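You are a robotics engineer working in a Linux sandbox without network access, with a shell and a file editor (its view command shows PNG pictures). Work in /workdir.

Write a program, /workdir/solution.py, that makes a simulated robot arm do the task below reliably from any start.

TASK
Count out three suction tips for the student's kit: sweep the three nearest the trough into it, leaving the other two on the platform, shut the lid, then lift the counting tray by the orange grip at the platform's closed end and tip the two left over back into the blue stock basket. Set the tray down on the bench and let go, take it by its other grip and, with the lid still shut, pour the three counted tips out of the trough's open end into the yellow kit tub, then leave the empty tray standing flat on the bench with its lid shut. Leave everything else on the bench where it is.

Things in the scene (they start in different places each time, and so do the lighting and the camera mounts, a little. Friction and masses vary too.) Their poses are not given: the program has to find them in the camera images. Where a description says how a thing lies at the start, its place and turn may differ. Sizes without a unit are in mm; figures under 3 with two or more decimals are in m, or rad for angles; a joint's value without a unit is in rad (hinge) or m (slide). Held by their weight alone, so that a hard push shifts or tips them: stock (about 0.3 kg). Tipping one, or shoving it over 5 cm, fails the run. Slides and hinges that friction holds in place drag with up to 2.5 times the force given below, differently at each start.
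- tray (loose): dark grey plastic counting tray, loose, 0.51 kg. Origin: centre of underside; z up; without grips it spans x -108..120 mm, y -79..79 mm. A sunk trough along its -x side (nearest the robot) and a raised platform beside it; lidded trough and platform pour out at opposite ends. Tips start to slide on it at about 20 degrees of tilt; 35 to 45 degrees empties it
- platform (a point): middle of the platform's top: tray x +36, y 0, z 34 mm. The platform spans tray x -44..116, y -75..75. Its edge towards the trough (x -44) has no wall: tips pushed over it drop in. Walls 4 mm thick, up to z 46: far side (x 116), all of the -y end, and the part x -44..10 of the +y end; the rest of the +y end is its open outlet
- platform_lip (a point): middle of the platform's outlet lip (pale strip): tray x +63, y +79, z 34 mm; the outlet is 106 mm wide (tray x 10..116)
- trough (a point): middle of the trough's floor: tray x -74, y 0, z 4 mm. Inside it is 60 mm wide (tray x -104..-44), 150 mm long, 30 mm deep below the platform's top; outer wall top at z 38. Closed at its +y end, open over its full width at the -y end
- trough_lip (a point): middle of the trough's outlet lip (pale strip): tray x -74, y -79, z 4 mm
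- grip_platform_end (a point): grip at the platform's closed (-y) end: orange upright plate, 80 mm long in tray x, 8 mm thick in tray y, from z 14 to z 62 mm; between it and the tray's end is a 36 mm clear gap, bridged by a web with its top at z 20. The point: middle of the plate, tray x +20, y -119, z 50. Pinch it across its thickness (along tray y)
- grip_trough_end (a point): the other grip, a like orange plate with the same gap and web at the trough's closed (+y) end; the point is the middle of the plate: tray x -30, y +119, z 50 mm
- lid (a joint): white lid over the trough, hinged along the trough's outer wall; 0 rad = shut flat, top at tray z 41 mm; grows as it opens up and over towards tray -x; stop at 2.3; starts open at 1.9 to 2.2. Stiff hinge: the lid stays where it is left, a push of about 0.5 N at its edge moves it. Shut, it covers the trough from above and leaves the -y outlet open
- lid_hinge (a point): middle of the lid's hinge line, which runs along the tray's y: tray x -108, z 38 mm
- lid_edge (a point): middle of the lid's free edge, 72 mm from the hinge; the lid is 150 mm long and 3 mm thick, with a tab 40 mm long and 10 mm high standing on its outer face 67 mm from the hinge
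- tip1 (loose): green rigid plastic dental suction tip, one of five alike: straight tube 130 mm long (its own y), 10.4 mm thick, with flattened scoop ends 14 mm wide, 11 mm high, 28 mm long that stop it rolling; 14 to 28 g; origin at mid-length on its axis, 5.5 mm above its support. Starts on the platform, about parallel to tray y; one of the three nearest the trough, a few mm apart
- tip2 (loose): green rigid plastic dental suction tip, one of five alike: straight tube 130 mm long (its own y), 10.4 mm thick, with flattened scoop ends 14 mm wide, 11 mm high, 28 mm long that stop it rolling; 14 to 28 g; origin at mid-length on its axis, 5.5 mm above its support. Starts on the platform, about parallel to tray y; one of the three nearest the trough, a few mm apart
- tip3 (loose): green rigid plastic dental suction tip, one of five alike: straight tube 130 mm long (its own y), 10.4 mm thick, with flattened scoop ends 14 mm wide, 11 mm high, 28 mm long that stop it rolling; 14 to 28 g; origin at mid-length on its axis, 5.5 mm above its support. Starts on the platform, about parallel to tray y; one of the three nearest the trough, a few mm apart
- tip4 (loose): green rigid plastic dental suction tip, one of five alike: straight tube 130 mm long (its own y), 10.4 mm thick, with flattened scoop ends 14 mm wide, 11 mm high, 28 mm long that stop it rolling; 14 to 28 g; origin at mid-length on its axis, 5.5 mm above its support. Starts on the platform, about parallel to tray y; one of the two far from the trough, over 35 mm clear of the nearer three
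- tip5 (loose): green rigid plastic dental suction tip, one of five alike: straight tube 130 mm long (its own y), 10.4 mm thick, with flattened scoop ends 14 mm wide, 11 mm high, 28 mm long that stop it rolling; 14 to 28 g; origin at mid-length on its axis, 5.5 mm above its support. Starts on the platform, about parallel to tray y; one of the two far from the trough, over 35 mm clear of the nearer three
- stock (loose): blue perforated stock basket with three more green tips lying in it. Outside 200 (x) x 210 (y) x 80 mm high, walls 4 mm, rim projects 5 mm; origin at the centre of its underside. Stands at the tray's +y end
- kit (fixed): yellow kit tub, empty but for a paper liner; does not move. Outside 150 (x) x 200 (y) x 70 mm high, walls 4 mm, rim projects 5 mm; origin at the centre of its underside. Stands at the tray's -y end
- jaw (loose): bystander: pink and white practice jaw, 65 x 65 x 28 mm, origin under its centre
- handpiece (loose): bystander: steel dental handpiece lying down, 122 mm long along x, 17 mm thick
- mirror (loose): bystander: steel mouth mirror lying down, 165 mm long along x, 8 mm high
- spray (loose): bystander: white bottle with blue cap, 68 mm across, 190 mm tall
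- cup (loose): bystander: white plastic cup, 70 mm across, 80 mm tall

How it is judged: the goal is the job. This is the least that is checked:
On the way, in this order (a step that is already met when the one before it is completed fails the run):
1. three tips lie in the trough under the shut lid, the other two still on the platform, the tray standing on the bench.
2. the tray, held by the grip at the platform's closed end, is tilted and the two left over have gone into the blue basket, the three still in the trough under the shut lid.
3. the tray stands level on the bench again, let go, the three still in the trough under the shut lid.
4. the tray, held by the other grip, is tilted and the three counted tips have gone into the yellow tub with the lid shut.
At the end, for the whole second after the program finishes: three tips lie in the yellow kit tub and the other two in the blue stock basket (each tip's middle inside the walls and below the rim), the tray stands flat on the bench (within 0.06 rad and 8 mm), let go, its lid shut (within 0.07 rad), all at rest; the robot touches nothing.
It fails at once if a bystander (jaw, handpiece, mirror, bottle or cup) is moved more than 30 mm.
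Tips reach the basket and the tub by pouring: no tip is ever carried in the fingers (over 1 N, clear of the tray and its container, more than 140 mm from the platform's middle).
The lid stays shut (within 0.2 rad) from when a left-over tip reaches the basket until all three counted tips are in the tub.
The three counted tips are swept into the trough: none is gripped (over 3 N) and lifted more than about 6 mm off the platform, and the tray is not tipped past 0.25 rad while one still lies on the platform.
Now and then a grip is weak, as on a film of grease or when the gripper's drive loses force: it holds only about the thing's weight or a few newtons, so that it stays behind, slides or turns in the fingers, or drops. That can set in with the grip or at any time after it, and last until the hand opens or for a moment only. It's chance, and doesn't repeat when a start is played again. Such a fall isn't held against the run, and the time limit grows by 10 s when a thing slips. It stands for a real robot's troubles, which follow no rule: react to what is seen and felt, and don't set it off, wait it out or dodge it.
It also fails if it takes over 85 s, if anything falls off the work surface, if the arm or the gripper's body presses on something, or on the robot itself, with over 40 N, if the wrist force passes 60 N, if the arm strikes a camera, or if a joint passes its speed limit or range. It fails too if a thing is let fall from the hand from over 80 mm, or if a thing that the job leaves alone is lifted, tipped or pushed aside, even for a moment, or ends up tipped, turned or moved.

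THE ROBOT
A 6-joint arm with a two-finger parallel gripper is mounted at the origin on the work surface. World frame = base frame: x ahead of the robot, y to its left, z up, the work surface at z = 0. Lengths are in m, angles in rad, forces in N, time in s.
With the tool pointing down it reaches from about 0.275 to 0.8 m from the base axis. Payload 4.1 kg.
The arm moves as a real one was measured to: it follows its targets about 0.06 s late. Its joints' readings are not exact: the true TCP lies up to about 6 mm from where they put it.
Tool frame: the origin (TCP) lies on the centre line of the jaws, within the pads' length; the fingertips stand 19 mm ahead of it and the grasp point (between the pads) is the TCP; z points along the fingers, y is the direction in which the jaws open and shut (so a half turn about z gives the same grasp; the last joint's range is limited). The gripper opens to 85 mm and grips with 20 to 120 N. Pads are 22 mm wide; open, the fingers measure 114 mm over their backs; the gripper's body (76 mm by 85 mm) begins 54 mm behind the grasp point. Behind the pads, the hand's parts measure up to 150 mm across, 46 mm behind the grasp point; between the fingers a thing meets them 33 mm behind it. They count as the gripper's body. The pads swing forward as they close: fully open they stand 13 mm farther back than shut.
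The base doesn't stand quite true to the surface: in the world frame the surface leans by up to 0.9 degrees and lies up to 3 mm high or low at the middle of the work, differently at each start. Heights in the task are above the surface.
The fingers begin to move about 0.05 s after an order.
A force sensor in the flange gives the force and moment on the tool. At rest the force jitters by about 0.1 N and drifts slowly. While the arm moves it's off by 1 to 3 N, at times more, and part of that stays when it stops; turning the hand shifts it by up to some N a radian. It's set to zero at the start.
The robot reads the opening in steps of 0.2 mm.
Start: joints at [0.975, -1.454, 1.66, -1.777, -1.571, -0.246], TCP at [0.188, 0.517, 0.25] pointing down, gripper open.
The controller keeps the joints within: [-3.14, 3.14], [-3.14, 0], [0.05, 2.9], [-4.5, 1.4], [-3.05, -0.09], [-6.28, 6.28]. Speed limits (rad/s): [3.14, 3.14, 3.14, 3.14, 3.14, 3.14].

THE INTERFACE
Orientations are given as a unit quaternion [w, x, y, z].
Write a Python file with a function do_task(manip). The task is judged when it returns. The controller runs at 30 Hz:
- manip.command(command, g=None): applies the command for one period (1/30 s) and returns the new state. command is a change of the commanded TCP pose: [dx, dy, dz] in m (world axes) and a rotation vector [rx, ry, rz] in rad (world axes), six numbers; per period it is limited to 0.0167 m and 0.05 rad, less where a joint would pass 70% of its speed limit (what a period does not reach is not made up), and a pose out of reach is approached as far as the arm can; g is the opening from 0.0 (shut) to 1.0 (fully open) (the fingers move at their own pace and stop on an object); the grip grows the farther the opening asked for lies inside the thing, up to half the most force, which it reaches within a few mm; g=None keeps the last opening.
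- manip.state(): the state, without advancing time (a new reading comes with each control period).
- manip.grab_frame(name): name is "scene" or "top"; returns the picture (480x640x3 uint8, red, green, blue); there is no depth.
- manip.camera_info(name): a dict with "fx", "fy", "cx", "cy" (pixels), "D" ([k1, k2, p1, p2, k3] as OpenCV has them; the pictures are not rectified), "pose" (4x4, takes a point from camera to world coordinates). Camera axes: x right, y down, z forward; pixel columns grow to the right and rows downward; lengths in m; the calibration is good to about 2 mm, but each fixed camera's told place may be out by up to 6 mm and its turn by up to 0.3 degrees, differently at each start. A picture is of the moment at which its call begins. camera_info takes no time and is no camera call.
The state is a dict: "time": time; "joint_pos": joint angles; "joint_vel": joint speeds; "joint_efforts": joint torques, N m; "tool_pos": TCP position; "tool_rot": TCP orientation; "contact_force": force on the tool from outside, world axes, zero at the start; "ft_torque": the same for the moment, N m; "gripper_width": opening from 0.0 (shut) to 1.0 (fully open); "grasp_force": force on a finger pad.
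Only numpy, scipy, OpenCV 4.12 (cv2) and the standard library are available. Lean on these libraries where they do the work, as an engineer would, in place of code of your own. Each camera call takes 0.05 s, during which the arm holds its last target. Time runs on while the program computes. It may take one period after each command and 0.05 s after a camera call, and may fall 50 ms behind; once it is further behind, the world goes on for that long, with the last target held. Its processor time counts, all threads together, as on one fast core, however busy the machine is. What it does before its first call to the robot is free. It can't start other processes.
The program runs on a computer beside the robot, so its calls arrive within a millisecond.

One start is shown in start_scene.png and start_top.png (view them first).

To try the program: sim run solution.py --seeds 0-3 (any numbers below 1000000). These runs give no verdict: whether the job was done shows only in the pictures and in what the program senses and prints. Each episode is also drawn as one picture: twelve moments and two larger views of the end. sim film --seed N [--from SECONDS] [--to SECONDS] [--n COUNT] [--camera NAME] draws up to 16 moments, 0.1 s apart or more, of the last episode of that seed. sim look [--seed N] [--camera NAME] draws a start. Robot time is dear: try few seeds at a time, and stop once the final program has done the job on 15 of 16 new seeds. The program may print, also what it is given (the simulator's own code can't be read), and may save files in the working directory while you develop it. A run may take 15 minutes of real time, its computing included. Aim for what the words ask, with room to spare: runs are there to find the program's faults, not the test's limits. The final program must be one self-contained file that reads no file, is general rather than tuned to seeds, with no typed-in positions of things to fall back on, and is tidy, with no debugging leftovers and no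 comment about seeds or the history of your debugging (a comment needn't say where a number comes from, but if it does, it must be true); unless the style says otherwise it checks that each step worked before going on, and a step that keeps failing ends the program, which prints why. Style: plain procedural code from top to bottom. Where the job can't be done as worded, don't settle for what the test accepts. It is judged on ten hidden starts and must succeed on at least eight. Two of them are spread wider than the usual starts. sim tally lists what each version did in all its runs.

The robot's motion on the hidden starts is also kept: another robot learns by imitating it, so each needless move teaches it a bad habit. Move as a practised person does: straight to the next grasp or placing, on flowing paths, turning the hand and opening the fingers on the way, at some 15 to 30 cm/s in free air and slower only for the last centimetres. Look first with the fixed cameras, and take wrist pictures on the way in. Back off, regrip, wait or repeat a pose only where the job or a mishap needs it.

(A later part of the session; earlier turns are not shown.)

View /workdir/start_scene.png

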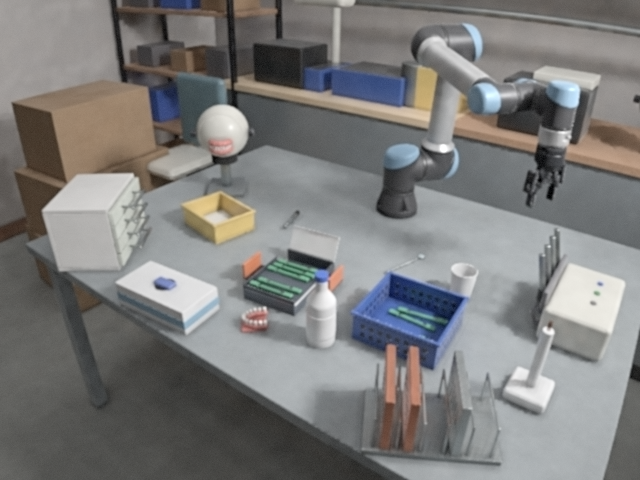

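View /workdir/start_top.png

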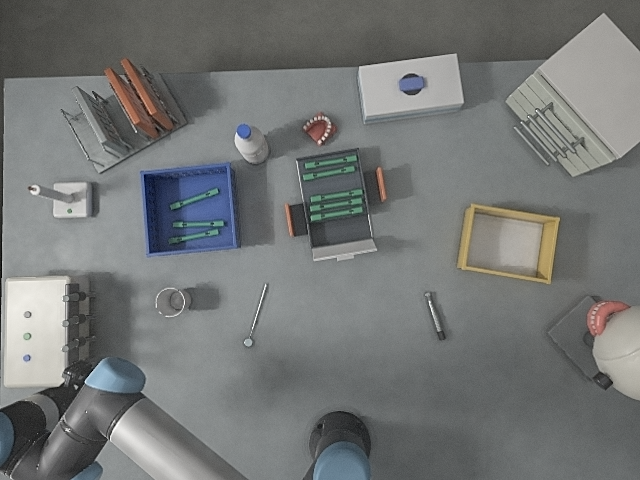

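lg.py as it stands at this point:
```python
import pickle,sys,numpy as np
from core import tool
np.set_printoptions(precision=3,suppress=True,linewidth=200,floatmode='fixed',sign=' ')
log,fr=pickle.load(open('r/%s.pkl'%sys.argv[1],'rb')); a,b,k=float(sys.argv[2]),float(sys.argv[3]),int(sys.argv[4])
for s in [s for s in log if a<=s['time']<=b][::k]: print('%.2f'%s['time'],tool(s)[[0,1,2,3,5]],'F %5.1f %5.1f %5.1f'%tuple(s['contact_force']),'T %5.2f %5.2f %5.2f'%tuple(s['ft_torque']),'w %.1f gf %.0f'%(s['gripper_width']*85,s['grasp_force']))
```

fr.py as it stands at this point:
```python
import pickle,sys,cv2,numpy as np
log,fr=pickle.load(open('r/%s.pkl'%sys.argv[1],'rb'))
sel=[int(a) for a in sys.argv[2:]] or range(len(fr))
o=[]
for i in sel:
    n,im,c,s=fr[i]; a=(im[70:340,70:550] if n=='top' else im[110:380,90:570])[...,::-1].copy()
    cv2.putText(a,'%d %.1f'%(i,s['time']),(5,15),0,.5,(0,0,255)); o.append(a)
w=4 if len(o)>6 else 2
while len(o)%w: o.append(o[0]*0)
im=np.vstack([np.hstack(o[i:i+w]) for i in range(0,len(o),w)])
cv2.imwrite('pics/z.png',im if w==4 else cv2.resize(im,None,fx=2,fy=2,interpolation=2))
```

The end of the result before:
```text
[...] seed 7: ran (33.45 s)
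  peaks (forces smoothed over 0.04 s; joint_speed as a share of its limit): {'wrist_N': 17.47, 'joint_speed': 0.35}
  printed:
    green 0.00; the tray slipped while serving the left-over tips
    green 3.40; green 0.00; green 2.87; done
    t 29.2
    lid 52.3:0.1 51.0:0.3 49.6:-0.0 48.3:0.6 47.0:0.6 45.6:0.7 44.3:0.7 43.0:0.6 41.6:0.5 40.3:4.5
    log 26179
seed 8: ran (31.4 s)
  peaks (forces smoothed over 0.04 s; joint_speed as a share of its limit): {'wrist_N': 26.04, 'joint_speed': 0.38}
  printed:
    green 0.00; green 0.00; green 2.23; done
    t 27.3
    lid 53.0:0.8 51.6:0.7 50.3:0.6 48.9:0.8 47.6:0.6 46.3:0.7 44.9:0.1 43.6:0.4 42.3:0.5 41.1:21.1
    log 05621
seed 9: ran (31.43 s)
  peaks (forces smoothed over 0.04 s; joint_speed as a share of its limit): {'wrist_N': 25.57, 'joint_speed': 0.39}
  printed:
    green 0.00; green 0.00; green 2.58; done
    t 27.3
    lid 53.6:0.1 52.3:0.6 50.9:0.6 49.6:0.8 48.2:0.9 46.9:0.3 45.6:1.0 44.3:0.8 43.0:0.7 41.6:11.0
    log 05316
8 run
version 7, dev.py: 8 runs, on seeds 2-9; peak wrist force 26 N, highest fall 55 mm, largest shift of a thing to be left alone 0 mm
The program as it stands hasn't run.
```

```bash
cd /workdir; python3 lg.py 26179 9.2 13.2 2; cat > ld.py <<'E'
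import pickle,sys,cv2,numpy as np
o=[]
for key in sys.argv[1:]:
    log,fr=pickle.load(open('r/%s.pkl'%key,'rb'))
    a,b=fr[-2][1],fr[-1][1]; top=[f for f in fr if f[0]=='top'][-1][1]
    c=lambda im:cv2.resize(im[210:310,240:400,::-1],None,fx=2.7,fy=2.7,interpolation=2)
    o.append(np.hstack([c(b),c(np.clip(128+2*(a.astype(int)-b),0,255).astype(np.uint8)),top[90:360,60:600,::-1]]))
cv2.imwrite('pics/z.png',np.vstack(o))
E
python3 ld.py 15058 74710 60502 13966 57727 26179 05621 05316
```

View /workdir/pics/z.png

```text
9.20 [ 0.604 -0.146  0.078 -0.000 -0.209] F  -0.2  -3.1  -1.3 T -0.07  0.01 -0.01 w 24.7 gf 0
9.27 [ 0.604 -0.146  0.070  0.000 -0.209] F  -0.4  -3.0  -1.5 T -0.07  0.03 -0.01 w 24.7 gf 0
9.33 [ 0.604 -0.146  0.063  0.000 -0.209] F  -0.4  -3.3  -0.4 T -0.07  0.02 -0.01 w 24.7 gf 0
9.40 [ 0.604 -0.146  0.057  0.000 -0.209] F  -0.9  -2.7  -0.4 T -0.07  0.02 -0.04 w 24.7 gf 0
9.47 [ 0.604 -0.146  0.053  0.000 -0.209] F  -1.0  -3.2  -0.9 T -0.07  0.03 -0.03 w 24.7 gf 0
9.53 [ 0.604 -0.146  0.051  0.000 -0.209] F  -0.8  -2.4  -0.2 T -0.07  0.02 -0.02 w 24.7 gf 0
9.60 [ 0.604 -0.146  0.051  0.000 -0.209] F  -0.8  -2.5   0.4 T -0.07  0.01 -0.02 w 23.2 gf 0
9.67 [ 0.604 -0.146  0.051  0.000 -0.209] F  -0.9  -2.7   0.5 T -0.07  0.01 -0.04 w 14.0 gf 0
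9.73 [ 0.604 -0.146  0.051  0.000 -0.209] F  -3.0  -3.6   2.0 T  0.35  0.45  0.56 w 7.1 gf 58
9.80 [ 0.604 -0.146  0.051  0.000 -0.208] F  -3.1  -3.3   2.1 T  0.48  0.44  0.52 w 7.1 gf 58
9.87 [ 0.604 -0.146  0.051  0.000 -0.208] F  -2.7  -2.3   0.5 T  0.61  0.37  0.50 w 7.1 gf 58
9.93 [ 0.604 -0.146  0.052  0.001 -0.208] F  -2.3  -2.0  -1.7 T  0.62  0.39  0.43 w 7.1 gf 58
10.00 [ 0.604 -0.146  0.055  0.000 -0.209] F  -0.9  -2.5  -3.2 T -0.14  0.13  0.11 w 7.5 gf 29
10.07 [ 0.604 -0.146  0.059 -0.000 -0.209] F  -0.6  -3.2  -0.9 T  0.02 -0.01  0.07 w 7.5 gf 22
10.13 [ 0.604 -0.146  0.059 -0.000 -0.209] F  -0.7  -3.2  -1.7 T -0.07 -0.04  0.05 w 7.5 gf 22
10.20 [ 0.604 -0.146  0.058 -0.000 -0.209] F  -2.3  -5.4   0.0 T -0.42  0.27  0.04 w 7.6 gf 22
10.27 [ 0.604 -0.146  0.055 -0.000 -0.209] F  -1.0  -4.9   2.6 T -0.25  0.05  0.03 w 7.6 gf 22
10.33 [ 0.604 -0.146  0.052 -0.000 -0.209] F  -1.4  -5.8   1.1 T -0.31  0.03  0.03 w 7.8 gf 22
10.40 [ 0.604 -0.146  0.051 -0.000 -0.209] F  -1.0  -3.7   0.2 T -0.11  0.04 -0.03 w 9.1 gf 0
10.47 [ 0.604 -0.146  0.051  0.000 -0.209] F  -0.7  -2.9   0.2 T -0.06  0.02 -0.02 w 18.5 gf 0
10.58 [ 0.604 -0.146  0.051 -0.000 -0.209] F  -0.8  -2.7   0.0 T -0.06  0.02 -0.03 w 24.7 gf 0
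10.65 [ 0.604 -0.146  0.051 -0.000 -0.209] F  -0.7  -2.8   0.0 T -0.07  0.03 -0.04 w 18.8 gf 0
10.72 [ 0.604 -0.146  0.051 -0.000 -0.209] F  -0.7  -2.8   0.1 T -0.08  0.02 -0.04 w 8.9 gf 0
10.78 [ 0.604 -0.146  0.051 -0.000 -0.209] F  -1.9  -4.9   2.1 T  0.14  0.11  0.10 w 7.1 gf 59
10.85 [ 0.604 -0.146  0.051  0.000 -0.209] F  -1.1  -4.3   1.6 T  0.19 -0.06  0.09 w 7.1 gf 59
10.92 [ 0.604 -0.146  0.052  0.000 -0.209] F  -0.2  -2.6  -0.3 T  0.44 -0.16  0.09 w 7.1 gf 58
10.98 [ 0.604 -0.146  0.054  0.001 -0.209] F   0.0  -1.0  -4.2 T  0.23 -0.08  0.01 w 7.1 gf 58
11.05 [ 0.603 -0.146  0.057 -0.000 -0.209] F  -0.8  -2.7  -8.6 T -1.07  0.18 -0.04 w 7.0 gf 58
11.12 [ 0.603 -0.146  0.064 -0.000 -0.209] F  -0.8  -2.0  -8.4 T -0.77  0.14 -0.02 w 7.0 gf 58
11.18 [ 0.603 -0.146  0.074 -0.000 -0.209] F  -1.4  -2.5  -7.0 T -0.78  0.13 -0.03 w 7.0 gf 58
11.25 [ 0.603 -0.146  0.086 -0.000 -0.209] F  -1.8  -3.1  -5.9 T -0.77  0.12 -0.05 w 7.0 gf 59
11.32 [ 0.604 -0.146  0.099 -0.000 -0.209] F  -0.4  -3.6  -6.2 T -0.74  0.14 -0.02 w 7.0 gf 59
11.38 [ 0.604 -0.146  0.112 -0.000 -0.209] F  -0.8  -3.0  -6.8 T -0.74  0.12 -0.06 w 7.0 gf 59
11.45 [ 0.604 -0.146  0.125 -0.000 -0.209] F  -0.5  -3.2  -5.8 T -0.76  0.10 -0.03 w 7.0 gf 59
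11.52 [ 0.603 -0.145  0.138 -0.000 -0.208] F  -0.6  -3.9  -5.7 T -0.88  0.03 -0.06 w 7.0 gf 59
11.58 [ 0.602 -0.143  0.148 -0.001 -0.207] F   0.3  -4.9  -4.6 T -1.00 -0.06 -0.08 w 7.0 gf 59
11.65 [ 0.598 -0.137  0.156 -0.001 -0.203] F   0.6  -4.1  -4.6 T -0.98 -0.08 -0.10 w 7.0 gf 59
11.72 [ 0.593 -0.127  0.160 -0.001 -0.197] F  -0.4  -5.0  -4.2 T -0.94 -0.02 -0.07 w 7.0 gf 59
11.78 [ 0.586 -0.114  0.161 -0.001 -0.188] F  -1.0  -4.5  -6.9 T -0.83  0.06 -0.04 w 7.0 gf 59
11.85 [ 0.578 -0.100  0.161 -0.000 -0.179] F  -0.1  -2.8  -6.8 T -0.75  0.10 -0.02 w 7.0 gf 58
11.92 [ 0.570 -0.086  0.161 -0.000 -0.170] F  -0.0  -3.0  -5.2 T -0.73  0.09 -0.03 w 7.0 gf 58
11.98 [ 0.562 -0.072  0.161 -0.000 -0.160] F   0.2  -2.7  -6.0 T -0.77  0.06 -0.04 w 7.0 gf 58
12.05 [ 0.554 -0.058  0.161 -0.000 -0.151] F  -1.1  -2.1  -6.1 T -0.74  0.08 -0.02 w 7.0 gf 58
12.12 [ 0.546 -0.044  0.161 -0.000 -0.142] F  -0.2  -2.3  -5.4 T -0.76  0.06 -0.03 w 7.0 gf 58
12.18 [ 0.538 -0.030  0.161 -0.000 -0.133] F  -0.5  -2.3  -6.1 T -0.76  0.04 -0.05 w 7.0 gf 58
12.25 [ 0.530 -0.016  0.161 -0.000 -0.124] F   0.0  -3.1  -5.3 T -0.75  0.06 -0.03 w 7.0 gf 58
12.32 [ 0.522 -0.002  0.161 -0.000 -0.115] F  -0.1  -2.9  -6.2 T -0.76  0.04 -0.05 w 7.0 gf 58
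12.38 [ 0.514  0.012  0.161 -0.000 -0.105] F  -0.8  -2.7  -6.1 T -0.76  0.05 -0.03 w 7.0 gf 58
12.45 [ 0.506  0.025  0.161 -0.000 -0.096] F  -0.8  -3.6  -5.1 T -0.76  0.05 -0.03 w 7.0 gf 58
12.52 [ 0.498  0.040  0.161 -0.000 -0.087] F  -0.7  -3.5  -6.3 T -0.75  0.01 -0.05 w 7.0 gf 58
12.58 [ 0.490  0.054  0.161 -0.000 -0.078] F  -0.3  -3.9  -7.1 T -0.76  0.02 -0.02 w 7.0 gf 58
12.65 [ 0.482  0.068  0.161 -0.000 -0.069] F  -0.5  -1.7  -6.3 T -0.75  0.01 -0.04 w 7.0 gf 58
12.72 [ 0.474  0.082  0.161 -0.001 -0.060] F  -0.8  -2.3  -5.9 T -0.75  0.02 -0.04 w 7.0 gf 58
12.78 [ 0.466  0.096  0.161 -0.001 -0.051] F  -0.7  -2.5  -5.5 T -0.74  0.04 -0.03 w 7.0 gf 58
12.85 [ 0.458  0.110  0.161 -0.001 -0.041] F  -0.8  -2.1  -6.6 T -0.76 -0.04 -0.03 w 7.0 gf 58
12.92 [ 0.451  0.124  0.161 -0.001 -0.032] F  -1.4  -2.0  -5.3 T -0.76  0.04 -0.04 w 7.0 gf 58
12.98 [ 0.443  0.138  0.161 -0.001 -0.023] F  -0.2  -2.2  -5.4 T -0.76 -0.04 -0.05 w 7.0 gf 58
13.05 [ 0.435  0.152  0.161 -0.001 -0.014] F  -0.6  -2.9  -6.4 T -0.75 -0.02 -0.01 w 7.0 gf 58
13.12 [ 0.427  0.166  0.161 -0.001 -0.005] F  -0.7  -2.9  -5.2 T -0.76 -0.06 -0.04 w 7.0 gf 58
13.18 [ 0.419  0.180  0.161 -0.001  0.005] F  -0.5  -2.2  -6.3 T -0.77 -0.02 -0.04 w 7.0 gf 58
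```

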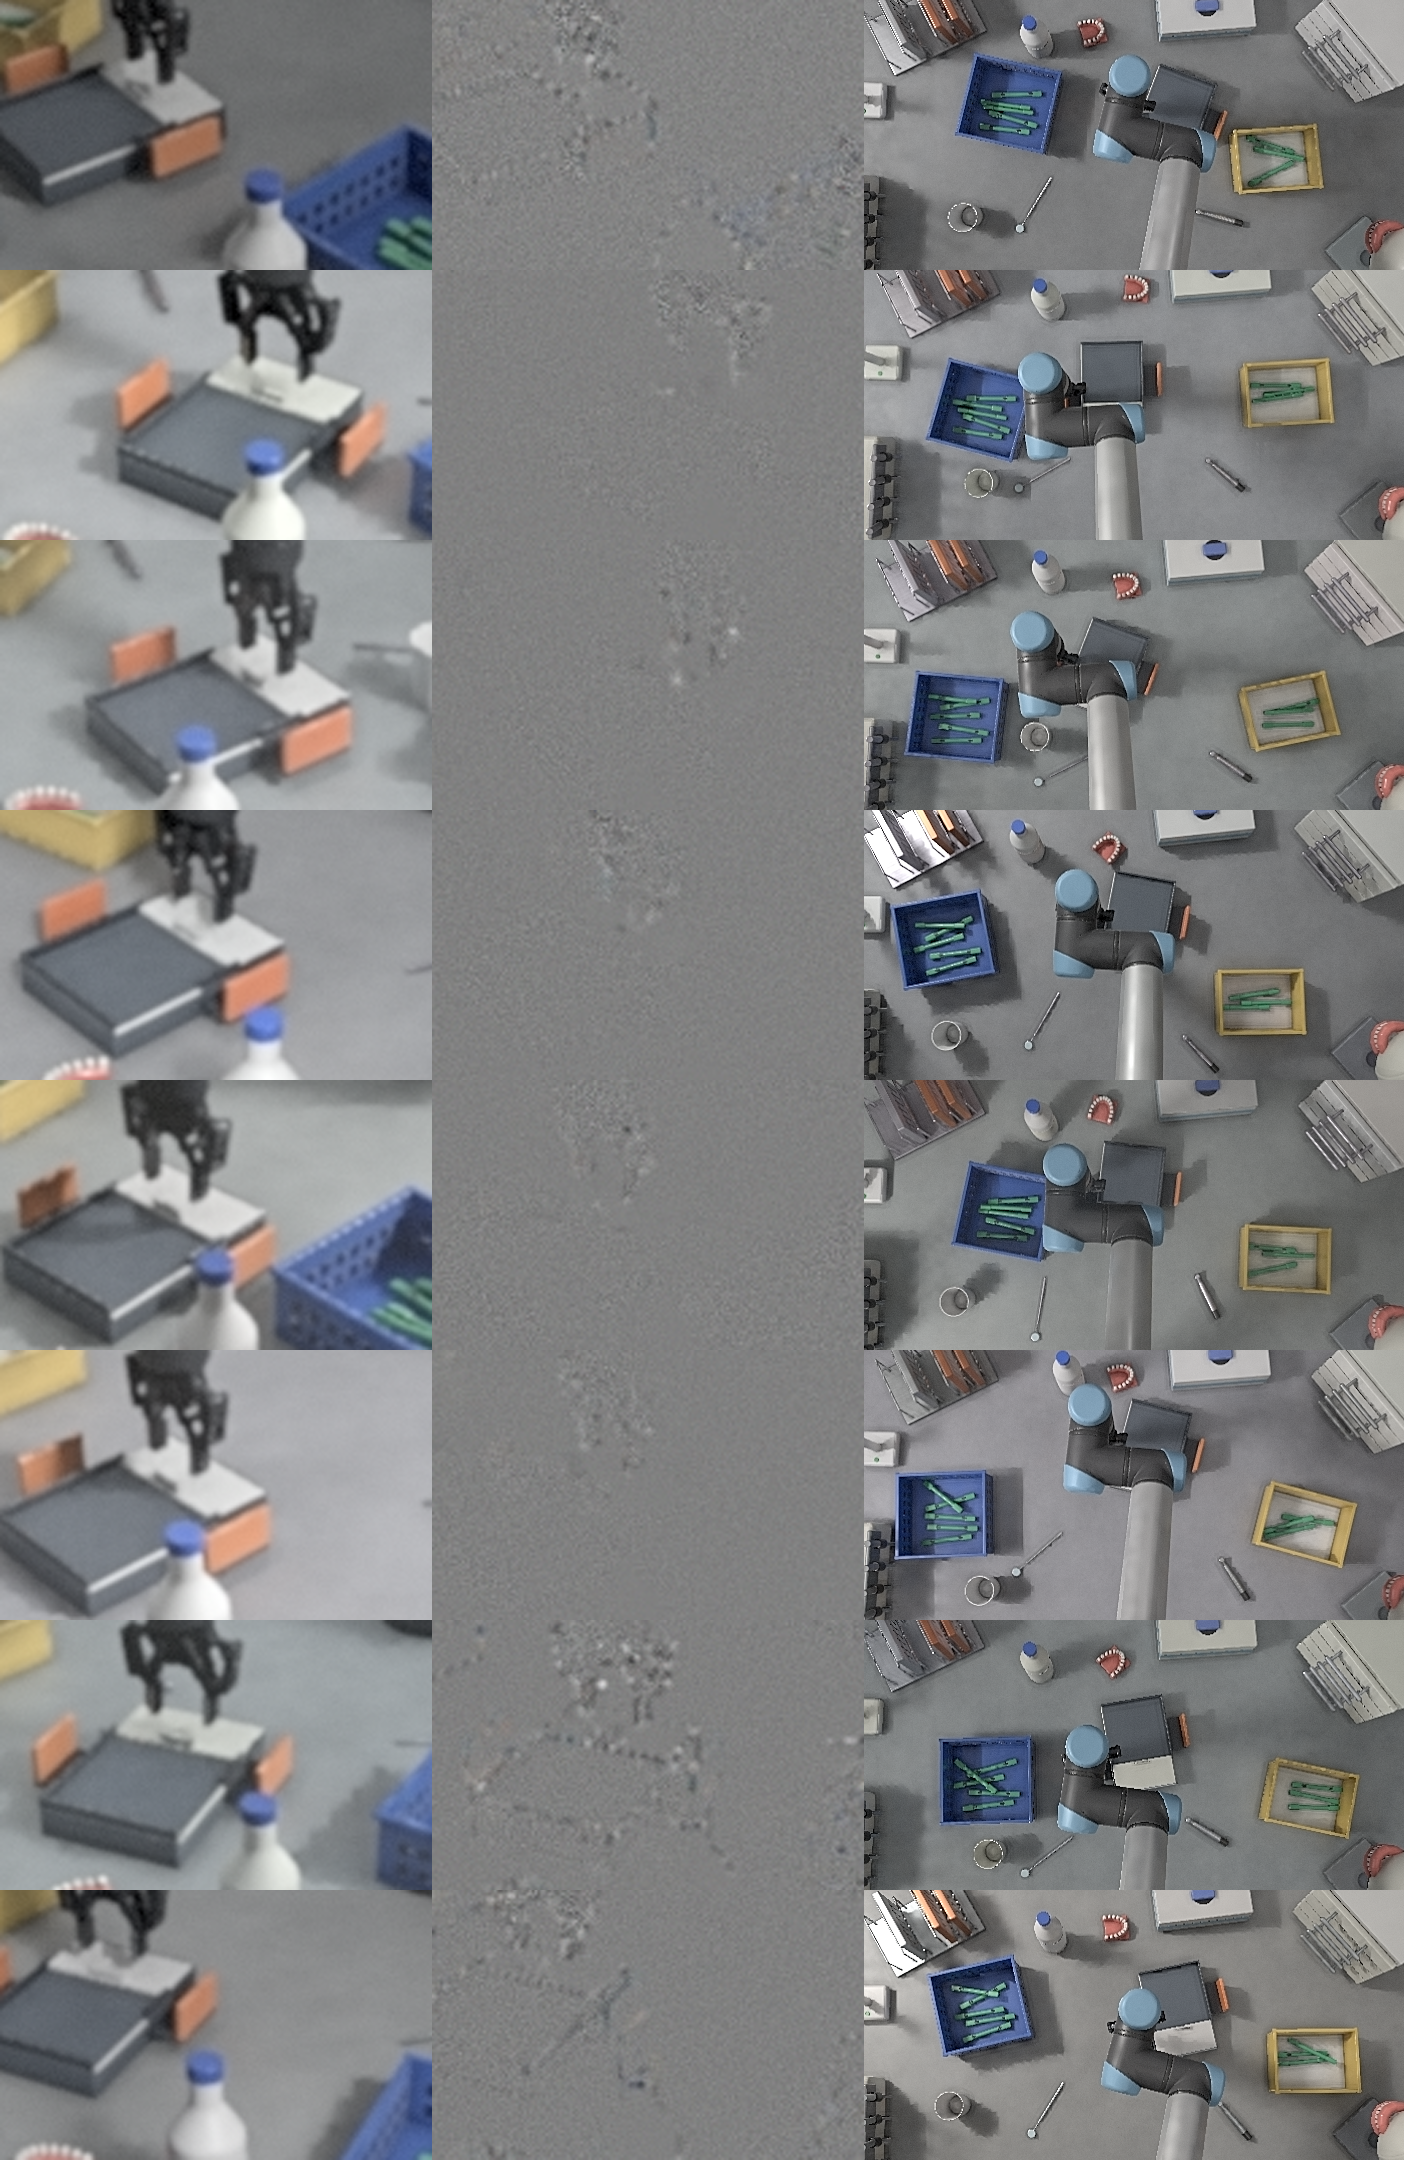

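```bash
cd /workdir; cat > inj.sh <<'E'
# usage: inj.sh seed "(n,t,dur,g)"
(cat solution.py harness.py; echo "LIDTEST=False; INJECT=$2") > dev_$1.py; echo "== $1 $2"; sim run dev_$1.py --seeds $1 | grep -v -E "printed|^1 run"; rm dev_$1.py
E
bash inj.sh 10 "(1,1.6,9,0.14)"; bash inj.sh 11 "(1,4.6,9,0.14)"; bash inj.sh 12 "(2,1.0,9,0.14)"; bash inj.sh 14 "(2,4.8,9,0.14)"; bash inj.sh 15 "(1,1.4,0.1,0.12)"
```

```text
== 10 (1,1.6,9,0.14)
seed 10: ran (36.19 s, 0.12 s of it while the program computed)
  peaks (forces smoothed over 0.04 s; joint_speed as a share of its limit): {'wrist_N': 24.12, 'joint_speed': 0.38}
    green 0.00; the tray slipped while serving the left-over tips
    fallen [ 0.5167  0.0414  0.      0.      0.     -0.2273]
    green 2.00; the tray slipped while serving the left-over tips
    green 1.78; green 0.00; green 2.56; done
    t 34.8
    log 11951
seed 10 drawn, picture: /workdir/pics/film_40_10.png
== 11 (1,4.6,9,0.14)
seed 11: stopped at 16.87 s: the arm or the gripper's body pressed on something with over 40 N (gripper body on tray_c0) (16.87 s)
  peaks (forces smoothed over 0.04 s; joint_speed as a share of its limit): {'wrist_N': 41.52, 'joint_speed': 0.2}
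    green 0.00; the tray slipped while serving the left-over tips
seed 11 drawn, picture: /workdir/pics/film_41_11.png
== 12 (2,1.0,9,0.14)
seed 12: ran (10.9 s)
  peaks (forces smoothed over 0.04 s; joint_speed as a share of its limit): {'wrist_N': 24.15, 'joint_speed': 0.2}
    green 0.00; stopped: the lid does not shut
    t 9.5
    log 17974
seed 12 drawn, picture: /workdir/pics/film_42_12.png
== 14 (2,4.8,9,0.14)
seed 14: ran (30.62 s)
  peaks (forces smoothed over 0.04 s; joint_speed as a share of its limit): {'wrist_N': 19.85, 'joint_speed': 0.42}
    green 0.00; green 0.00; the tray slipped while serving the counted tips
    green 0.00; green 2.80; done
    t 29.2
    log 14935
seed 14 drawn, picture: /workdir/pics/film_43_14.png
== 15 (1,1.4,0.1,0.12)
seed 15: ran (33.82 s)
  peaks (forces smoothed over 0.04 s; joint_speed as a share of its limit): {'wrist_N': 56.55, 'joint_speed': 0.37}
    green 0.00; the tray slipped while serving the left-over tips
    green 2.00; green 0.00; green 2.38; done
    t 32.4
    log 09602
seed 15 drawn, picture: /workdir/pics/film_44_15.png
```

```bash
cd /workdir; python3 lg.py 17974 5.9 10 2; python3 fr.py 17974 3 4 5; echo; python3 lg.py 09602 10.9 15 2
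```

View /workdir/pics/z.png

View /workdir/pics/film_41_11.png

```text
5.92 [ 0.380  0.094  0.119  0.000 -0.243] F   0.6   1.6   0.1 T -0.04  0.05  0.02 w 57.8 gf 0
5.98 [ 0.380  0.094  0.109 -0.000 -0.243] F   0.3   1.3  -1.6 T -0.07  0.02  0.02 w 57.8 gf 0
6.05 [ 0.380  0.094  0.104 -0.000 -0.244] F   0.7   1.9  -1.2 T -0.08  0.06  0.00 w 57.8 gf 0
6.17 [ 0.380  0.094  0.103 -0.000 -0.244] F   0.3   1.9   0.6 T -0.04  0.06  0.00 w 57.8 gf 0
6.23 [ 0.382  0.094  0.103  0.000 -0.243] F  -1.0   1.9   0.6 T -0.02  0.15  0.03 w 57.8 gf 0
6.30 [ 0.387  0.092  0.102  0.000 -0.243] F  -0.9   2.1  -0.1 T -0.03  0.13  0.01 w 57.8 gf 0
6.37 [ 0.394  0.091  0.101 -0.000 -0.243] F   0.6   1.1  -1.1 T -0.08  0.01  0.02 w 57.8 gf 0
6.43 [ 0.401  0.089  0.103 -0.000 -0.244] F   0.4   1.3  -1.5 T -0.07  0.01  0.03 w 57.8 gf 0
6.50 [ 0.407  0.087  0.107 -0.000 -0.244] F  -0.1   1.2  -0.1 T -0.06  0.01  0.03 w 57.8 gf 0
6.57 [ 0.414  0.086  0.110  0.000 -0.243] F  -1.7   1.8  -0.5 T -0.03  0.31  0.07 w 57.8 gf 1
6.63 [ 0.421  0.084  0.112  0.000 -0.243] F  -0.6   1.8   1.0 T  0.07  0.27  0.07 w 57.8 gf 1
6.70 [ 0.428  0.082  0.114  0.000 -0.243] F  -1.1   2.2   1.3 T  0.07  0.27  0.04 w 57.8 gf 0
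6.77 [ 0.436  0.080  0.115  0.000 -0.243] F  -0.5   2.1   1.7 T  0.05  0.25  0.06 w 57.8 gf 0
6.83 [ 0.445  0.078  0.114  0.000 -0.243] F  -1.0   2.1   1.0 T  0.04  0.24  0.06 w 57.8 gf 0
6.90 [ 0.454  0.076  0.113  0.000 -0.243] F  -0.4   3.1   1.6 T  0.01  0.19  0.05 w 57.8 gf 0
6.97 [ 0.462  0.074  0.110  0.000 -0.243] F   1.1   3.0   1.7 T -0.03  0.14  0.03 w 57.8 gf 0
7.03 [ 0.471  0.072  0.105  0.000 -0.243] F   0.7   1.9   0.7 T -0.00  0.08  0.04 w 57.8 gf 0
7.10 [ 0.478  0.070  0.100  0.000 -0.244] F   0.5   2.1   1.8 T -0.02  0.04  0.03 w 57.8 gf 0
7.17 [ 0.484  0.068  0.093  0.000 -0.244] F  -0.6   1.5   1.2 T -0.03 -0.00  0.04 w 57.8 gf 0
7.23 [ 0.490  0.067  0.085  0.000 -0.244] F   0.5   1.2   1.5 T -0.04 -0.04  0.03 w 57.8 gf 0
7.30 [ 0.494  0.066  0.076  0.000 -0.244] F   0.6   0.8   1.3 T -0.05 -0.10  0.02 w 57.8 gf 0
7.37 [ 0.496  0.065  0.069 -0.000 -0.244] F   1.1   1.1  -0.0 T -0.08 -0.09  0.03 w 57.8 gf 0
7.43 [ 0.497  0.065  0.065 -0.000 -0.244] F   1.6   0.7   1.5 T -0.13 -0.13  0.02 w 57.8 gf 1
7.50 [ 0.497  0.065  0.063 -0.000 -0.244] F   1.1   1.1   2.8 T -0.27 -0.14  0.05 w 57.8 gf 1
7.57 [ 0.497  0.065  0.062 -0.000 -0.244] F  -2.9   1.5  13.5 T -0.31  0.97 -0.00 w 57.8 gf 7
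7.63 [ 0.497  0.065  0.062 -0.000 -0.244] F  -3.0   1.3  11.2 T -0.33  0.95 -0.01 w 57.8 gf 6
7.70 [ 0.497  0.065  0.063 -0.000 -0.243] F   0.5   1.1   2.3 T -0.23  0.12  0.00 w 57.8 gf 1
7.77 [ 0.497  0.065  0.064 -0.000 -0.244] F   0.7   1.5  -0.3 T -0.06  0.03  0.02 w 57.8 gf 0
7.83 [ 0.497  0.065  0.067  0.000 -0.244] F   0.5   1.3   0.2 T -0.06  0.03  0.02 w 57.8 gf 0
7.90 [ 0.497  0.065  0.069  0.000 -0.244] F   0.6   1.3   0.2 T -0.07  0.01  0.02 w 57.8 gf 0
7.97 [ 0.497  0.065  0.069  0.000 -0.244] F   0.6   1.7   0.2 T -0.05  0.03  0.03 w 57.8 gf 0
8.03 [ 0.497  0.065  0.069  0.000 -0.243] F   0.7   1.5   0.3 T -0.06  0.03  0.02 w 57.8 gf 0
8.10 [ 0.497  0.065  0.069  0.000 -0.243] F   0.3   1.6   0.1 T -0.05  0.03  0.02 w 57.8 gf 0
8.17 [ 0.497  0.065  0.069  0.000 -0.243] F   0.7   1.8   0.2 T -0.06  0.03  0.01 w 57.8 gf 0
8.23 [ 0.497  0.065  0.068  0.000 -0.243] F   0.7   2.2  -0.2 T -0.08  0.02  0.02 w 57.8 gf 0
8.30 [ 0.497  0.065  0.066  0.000 -0.243] F   0.3   1.2   0.0 T -0.04 -0.01  0.02 w 57.8 gf 0
8.37 [ 0.497  0.065  0.065  0.000 -0.243] F   0.4   1.4   0.0 T -0.06  0.01  0.03 w 57.8 gf 0
8.43 [ 0.497  0.065  0.064  0.000 -0.243] F   0.6   1.5   0.5 T -0.08  0.02  0.04 w 57.8 gf 0
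8.50 [ 0.497  0.065  0.062 -0.000 -0.244] F  -0.7   2.0   6.2 T -0.20  0.41 -0.01 w 57.8 gf 3
8.57 [ 0.497  0.065  0.062 -0.000 -0.243] F  -7.4   3.3  20.3 T -0.15  2.12 -0.06 w 57.8 gf 11
8.63 [ 0.497  0.065  0.062 -0.000 -0.243] F  -6.8   3.0  17.5 T -0.17  1.98 -0.11 w 57.8 gf 9
8.70 [ 0.497  0.065  0.062 -0.000 -0.243] F  -2.5   2.1   6.5 T -0.16  0.85 -0.05 w 57.8 gf 3
8.77 [ 0.497  0.065  0.064  0.000 -0.243] F   0.5   2.0  -0.4 T -0.06  0.04  0.04 w 57.8 gf 0
8.83 [ 0.497  0.065  0.066  0.000 -0.243] F   0.6   1.8   0.3 T -0.07 -0.01  0.02 w 57.8 gf 0
8.90 [ 0.497  0.065  0.068  0.000 -0.243] F   0.0   1.6   0.4 T -0.09  0.01  0.03 w 57.8 gf 0
8.97 [ 0.497  0.065  0.069  0.000 -0.243] F   0.2   1.8   0.2 T -0.08  0.02  0.03 w 57.8 gf 0
9.03 [ 0.497  0.065  0.069  0.000 -0.243] F   0.4   1.8   0.1 T -0.07  0.04  0.03 w 57.8 gf 0
9.10 [ 0.497  0.065  0.069  0.000 -0.244] F   0.5   1.7   0.5 T -0.05  0.03  0.01 w 57.8 gf 0
9.17 [ 0.497  0.065  0.068  0.000 -0.244] F   0.7   1.5   0.3 T -0.06  0.02  0.02 w 57.8 gf 0
9.23 [ 0.497  0.065  0.067  0.000 -0.244] F   0.5   1.3   0.6 T -0.04  0.01  0.00 w 57.8 gf 0
9.30 [ 0.497  0.065  0.066  0.000 -0.243] F   0.6   1.9   0.2 T -0.06  0.02  0.02 w 57.8 gf 0
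9.37 [ 0.497  0.065  0.064  0.000 -0.244] F   0.3   1.8  -0.2 T -0.07  0.03  0.04 w 57.8 gf 0
9.43 [ 0.497  0.065  0.063  0.000 -0.244] F   0.1   1.4   0.0 T -0.07  0.01  0.02 w 57.8 gf 0
9.50 [ 0.497  0.065  0.062 -0.000 -0.244] F  -4.1   2.4  13.9 T -0.13  1.26 -0.05 w 57.8 gf 7

10.90 [ 0.510 -0.077  0.156 -0.000 -0.306] F   1.1  -2.6  -6.3 T -0.62  0.24 -0.07 w 7.1 gf 58
10.97 [ 0.505 -0.062  0.156 -0.000 -0.293] F  -0.0  -1.9  -6.7 T -0.61  0.21 -0.07 w 7.1 gf 58
11.03 [ 0.500 -0.047  0.156 -0.000 -0.280] F   0.8  -1.4  -7.0 T -0.60  0.20 -0.09 w 7.1 gf 58
11.10 [ 0.495 -0.033  0.156  0.000 -0.267] F  -0.8   2.8   0.0 T  0.88  0.19 -0.08 w 10.1 gf 1
11.17 [ 0.494 -0.029  0.156  0.001 -0.262] F  -0.6  -1.3  -8.2 T -0.76  0.71  0.06 w 9.4 gf 54
11.23 [ 0.493 -0.029  0.155 -0.002 -0.263] F  -0.3  -6.2 -11.4 T -2.44  0.72  0.01 w 9.4 gf 89
11.30 [ 0.493 -0.029  0.157 -0.001 -0.264] F   1.8  -1.9  -6.0 T -0.19 -0.11 -0.17 w 8.6 gf 55
11.37 [ 0.494 -0.029  0.161 -0.000 -0.264] F   1.3  -2.3  -6.3 T -0.10 -0.01 -0.14 w 6.8 gf 57
11.43 [ 0.494 -0.029  0.169  0.000 -0.264] F   1.2  -2.1  -5.7 T -0.25  0.24 -0.01 w 6.7 gf 62
11.50 [ 0.494 -0.030  0.178 -0.001 -0.264] F   1.2  -2.7  -7.5 T -1.04  0.26 -0.09 w 6.7 gf 79
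11.57 [ 0.494 -0.031  0.187 -0.001 -0.265] F   0.8  -0.2  -4.4 T -0.33  0.24 -0.05 w 6.7 gf 70
11.63 [ 0.496 -0.036  0.193 -0.000 -0.269] F   0.1   0.8  -2.3 T  0.29  0.30  0.01 w 6.7 gf 59
11.70 [ 0.500 -0.046  0.196 -0.000 -0.278] F   0.5  -1.1  -4.3 T -0.30  0.24 -0.03 w 6.7 gf 66
11.77 [ 0.504 -0.059  0.196 -0.001 -0.289] F   0.8  -3.3  -6.3 T -0.88  0.23 -0.10 w 6.7 gf 74
11.83 [ 0.508 -0.072  0.196 -0.001 -0.300] F   1.0  -2.2  -5.0 T -0.60  0.21 -0.08 w 6.7 gf 69
11.90 [ 0.512 -0.084  0.196 -0.000 -0.312] F   0.2  -2.3  -4.7 T -0.49  0.19 -0.07 w 6.7 gf 66
11.97 [ 0.517 -0.097  0.196 -0.000 -0.323] F  -0.1  -3.0  -5.2 T -0.69  0.18 -0.08 w 6.7 gf 69
12.03 [ 0.521 -0.110  0.196 -0.001 -0.334] F   0.2  -3.3  -5.6 T -0.88  0.14 -0.09 w 6.7 gf 71
12.10 [ 0.524 -0.119  0.196 -0.001 -0.343] F   1.6  -4.5  -5.5 T -1.01  0.05 -0.16 w 6.7 gf 69
12.17 [ 0.526 -0.125  0.196 -0.001 -0.347] F   1.3  -4.9  -6.1 T -0.99  0.08 -0.17 w 6.7 gf 70
12.23 [ 0.526 -0.126  0.195 -0.000 -0.348] F   1.4  -3.1  -5.2 T -0.72  0.15 -0.12 w 6.7 gf 69
12.30 [ 0.526 -0.126  0.195 -0.000 -0.348] F   0.5  -2.5  -4.1 T -0.56  0.26 -0.04 w 6.7 gf 68
12.37 [ 0.526 -0.126  0.191 -0.000 -0.348] F   1.0  -2.3  -4.2 T -0.51  0.20 -0.06 w 6.7 gf 67
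12.43 [ 0.526 -0.126  0.186 -0.000 -0.348] F   1.0  -2.5  -5.2 T -0.59  0.20 -0.13 w 6.7 gf 68
12.50 [ 0.526 -0.126  0.181 -0.000 -0.348] F   0.6  -2.7  -6.0 T -0.65  0.26 -0.07 w 6.7 gf 70
12.57 [ 0.526 -0.126  0.175 -0.000 -0.348] F   1.2  -2.8  -5.0 T -0.59  0.22 -0.09 w 6.7 gf 69
12.63 [ 0.526 -0.126  0.170 -0.000 -0.348] F   0.8  -2.8  -5.5 T -0.57  0.18 -0.10 w 6.7 gf 69
12.70 [ 0.526 -0.126  0.165 -0.000 -0.348] F   1.0  -2.3  -6.1 T -0.60  0.19 -0.12 w 6.7 gf 69
12.77 [ 0.526 -0.126  0.159 -0.000 -0.348] F   1.2  -2.2  -5.9 T -0.62  0.20 -0.07 w 6.7 gf 69
12.83 [ 0.526 -0.126  0.154 -0.000 -0.348] F   0.9  -2.4  -5.9 T -0.59  0.24 -0.10 w 6.7 gf 69
12.90 [ 0.526 -0.126  0.148 -0.000 -0.348] F   1.0  -2.7  -5.9 T -0.59  0.22 -0.07 w 6.7 gf 69
12.97 [ 0.526 -0.126  0.143 -0.000 -0.348] F   1.0  -3.2  -6.0 T -0.57  0.23 -0.08 w 6.7 gf 69
13.03 [ 0.526 -0.126  0.138 -0.000 -0.348] F   1.3  -2.5  -5.4 T -0.63  0.19 -0.10 w 6.7 gf 69
13.10 [ 0.526 -0.126  0.132 -0.000 -0.348] F   0.7  -3.1  -5.6 T -0.59  0.22 -0.09 w 6.7 gf 69
13.17 [ 0.526 -0.126  0.127 -0.000 -0.348] F   1.1  -2.8  -4.9 T -0.60  0.22 -0.07 w 6.7 gf 69
13.23 [ 0.526 -0.126  0.122 -0.000 -0.348] F   1.2  -2.8  -5.2 T -0.60  0.19 -0.08 w 6.7 gf 69
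13.30 [ 0.526 -0.126  0.116 -0.000 -0.348] F   1.5  -2.7  -5.6 T -0.59  0.23 -0.10 w 6.7 gf 69
13.37 [ 0.526 -0.126  0.111 -0.000 -0.348] F   0.6  -2.5  -5.6 T -0.62  0.20 -0.08 w 6.7 gf 69
13.43 [ 0.526 -0.126  0.106 -0.000 -0.348] F   1.1  -3.0  -5.4 T -0.59  0.24 -0.06 w 6.7 gf 69
13.50 [ 0.526 -0.126  0.100 -0.000 -0.348] F   0.5  -2.2  -6.7 T -0.60  0.22 -0.09 w 6.7 gf 69
13.57 [ 0.526 -0.126  0.095 -0.000 -0.348] F   0.0  -3.2  -6.3 T -0.60  0.24 -0.06 w 6.7 gf 69
13.63 [ 0.526 -0.126  0.090 -0.000 -0.348] F   0.5  -2.6  -5.5 T -0.61  0.22 -0.07 w 6.7 gf 69
13.70 [ 0.526 -0.126  0.084 -0.000 -0.348] F   0.2  -4.0  -5.8 T -0.65  0.21 -0.04 w 6.7 gf 65
13.77 [ 0.526 -0.126  0.079 -0.000 -0.348] F   0.1  -3.2  -4.0 T -0.47  0.11 -0.11 w 6.7 gf 59
13.83 [ 0.526 -0.126  0.074 -0.000 -0.348] F   0.8  -4.2  -2.9 T -0.62  0.00 -0.15 w 6.5 gf 58
13.90 [ 0.526 -0.126  0.068 -0.000 -0.348] F  -0.5  -3.4  -2.2 T -0.41  0.04 -0.10 w 6.5 gf 58
13.97 [ 0.527 -0.126  0.063 -0.000 -0.348] F  -1.0  -4.6  -0.1 T -0.36 -0.03 -0.11 w 6.5 gf 59
14.03 [ 0.527 -0.127  0.059 -0.002 -0.349] F -22.3 -13.2  44.1 T -2.43  5.52 -0.06 w 6.5 gf 68
14.10 [ 0.527 -0.128  0.057 -0.005 -0.349] F  -9.4 -13.5  38.3 T -2.60  2.49 -0.11 w 7.9 gf 30
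14.17 [ 0.527 -0.126  0.055 -0.000 -0.349] F   0.5  -2.2  -0.7 T  0.14  0.06 -0.07 w 17.2 gf 0
14.28 [ 0.527 -0.126  0.054  0.000 -0.348] F   0.9  -2.9   0.5 T  0.09  0.00 -0.11 w 24.7 gf 0
14.35 [ 0.527 -0.126  0.054  0.000 -0.348] F   0.7  -2.8   0.4 T  0.07  0.02 -0.09 w 18.8 gf 0
14.42 [ 0.527 -0.126  0.054 -0.000 -0.348] F   0.4  -3.1   1.5 T  0.55 -0.11 -0.07 w 8.9 gf 2
14.48 [ 0.527 -0.126  0.054  0.000 -0.348] F   0.2  -2.3   3.1 T  0.53  0.06  0.10 w 6.8 gf 59
14.55 [ 0.527 -0.126  0.054  0.000 -0.348] F   1.0  -2.8   0.1 T  0.39 -0.11  0.07 w 6.8 gf 59
14.62 [ 0.527 -0.126  0.055  0.000 -0.348] F   1.2  -1.3  -1.7 T  0.67 -0.16  0.04 w 6.8 gf 59
14.68 [ 0.526 -0.125  0.057  0.001 -0.348] F   1.1  -1.3  -3.6 T  0.27 -0.04 -0.00 w 6.8 gf 58
14.75 [ 0.526 -0.126  0.060 -0.000 -0.348] F   1.1  -3.8  -7.5 T -0.75  0.25 -0.10 w 6.8 gf 59
14.82 [ 0.526 -0.126  0.067 -0.000 -0.348] F   1.3  -2.5  -6.8 T -0.63  0.31 -0.08 w 6.8 gf 59
14.88 [ 0.526 -0.126  0.077 -0.000 -0.348] F   0.4  -3.1  -6.1 T -0.70  0.25 -0.10 w 6.8 gf 59
14.95 [ 0.526 -0.126  0.089 -0.000 -0.348] F   2.1  -2.9  -6.7 T -0.63  0.28 -0.08 w 6.8 gf 59
```

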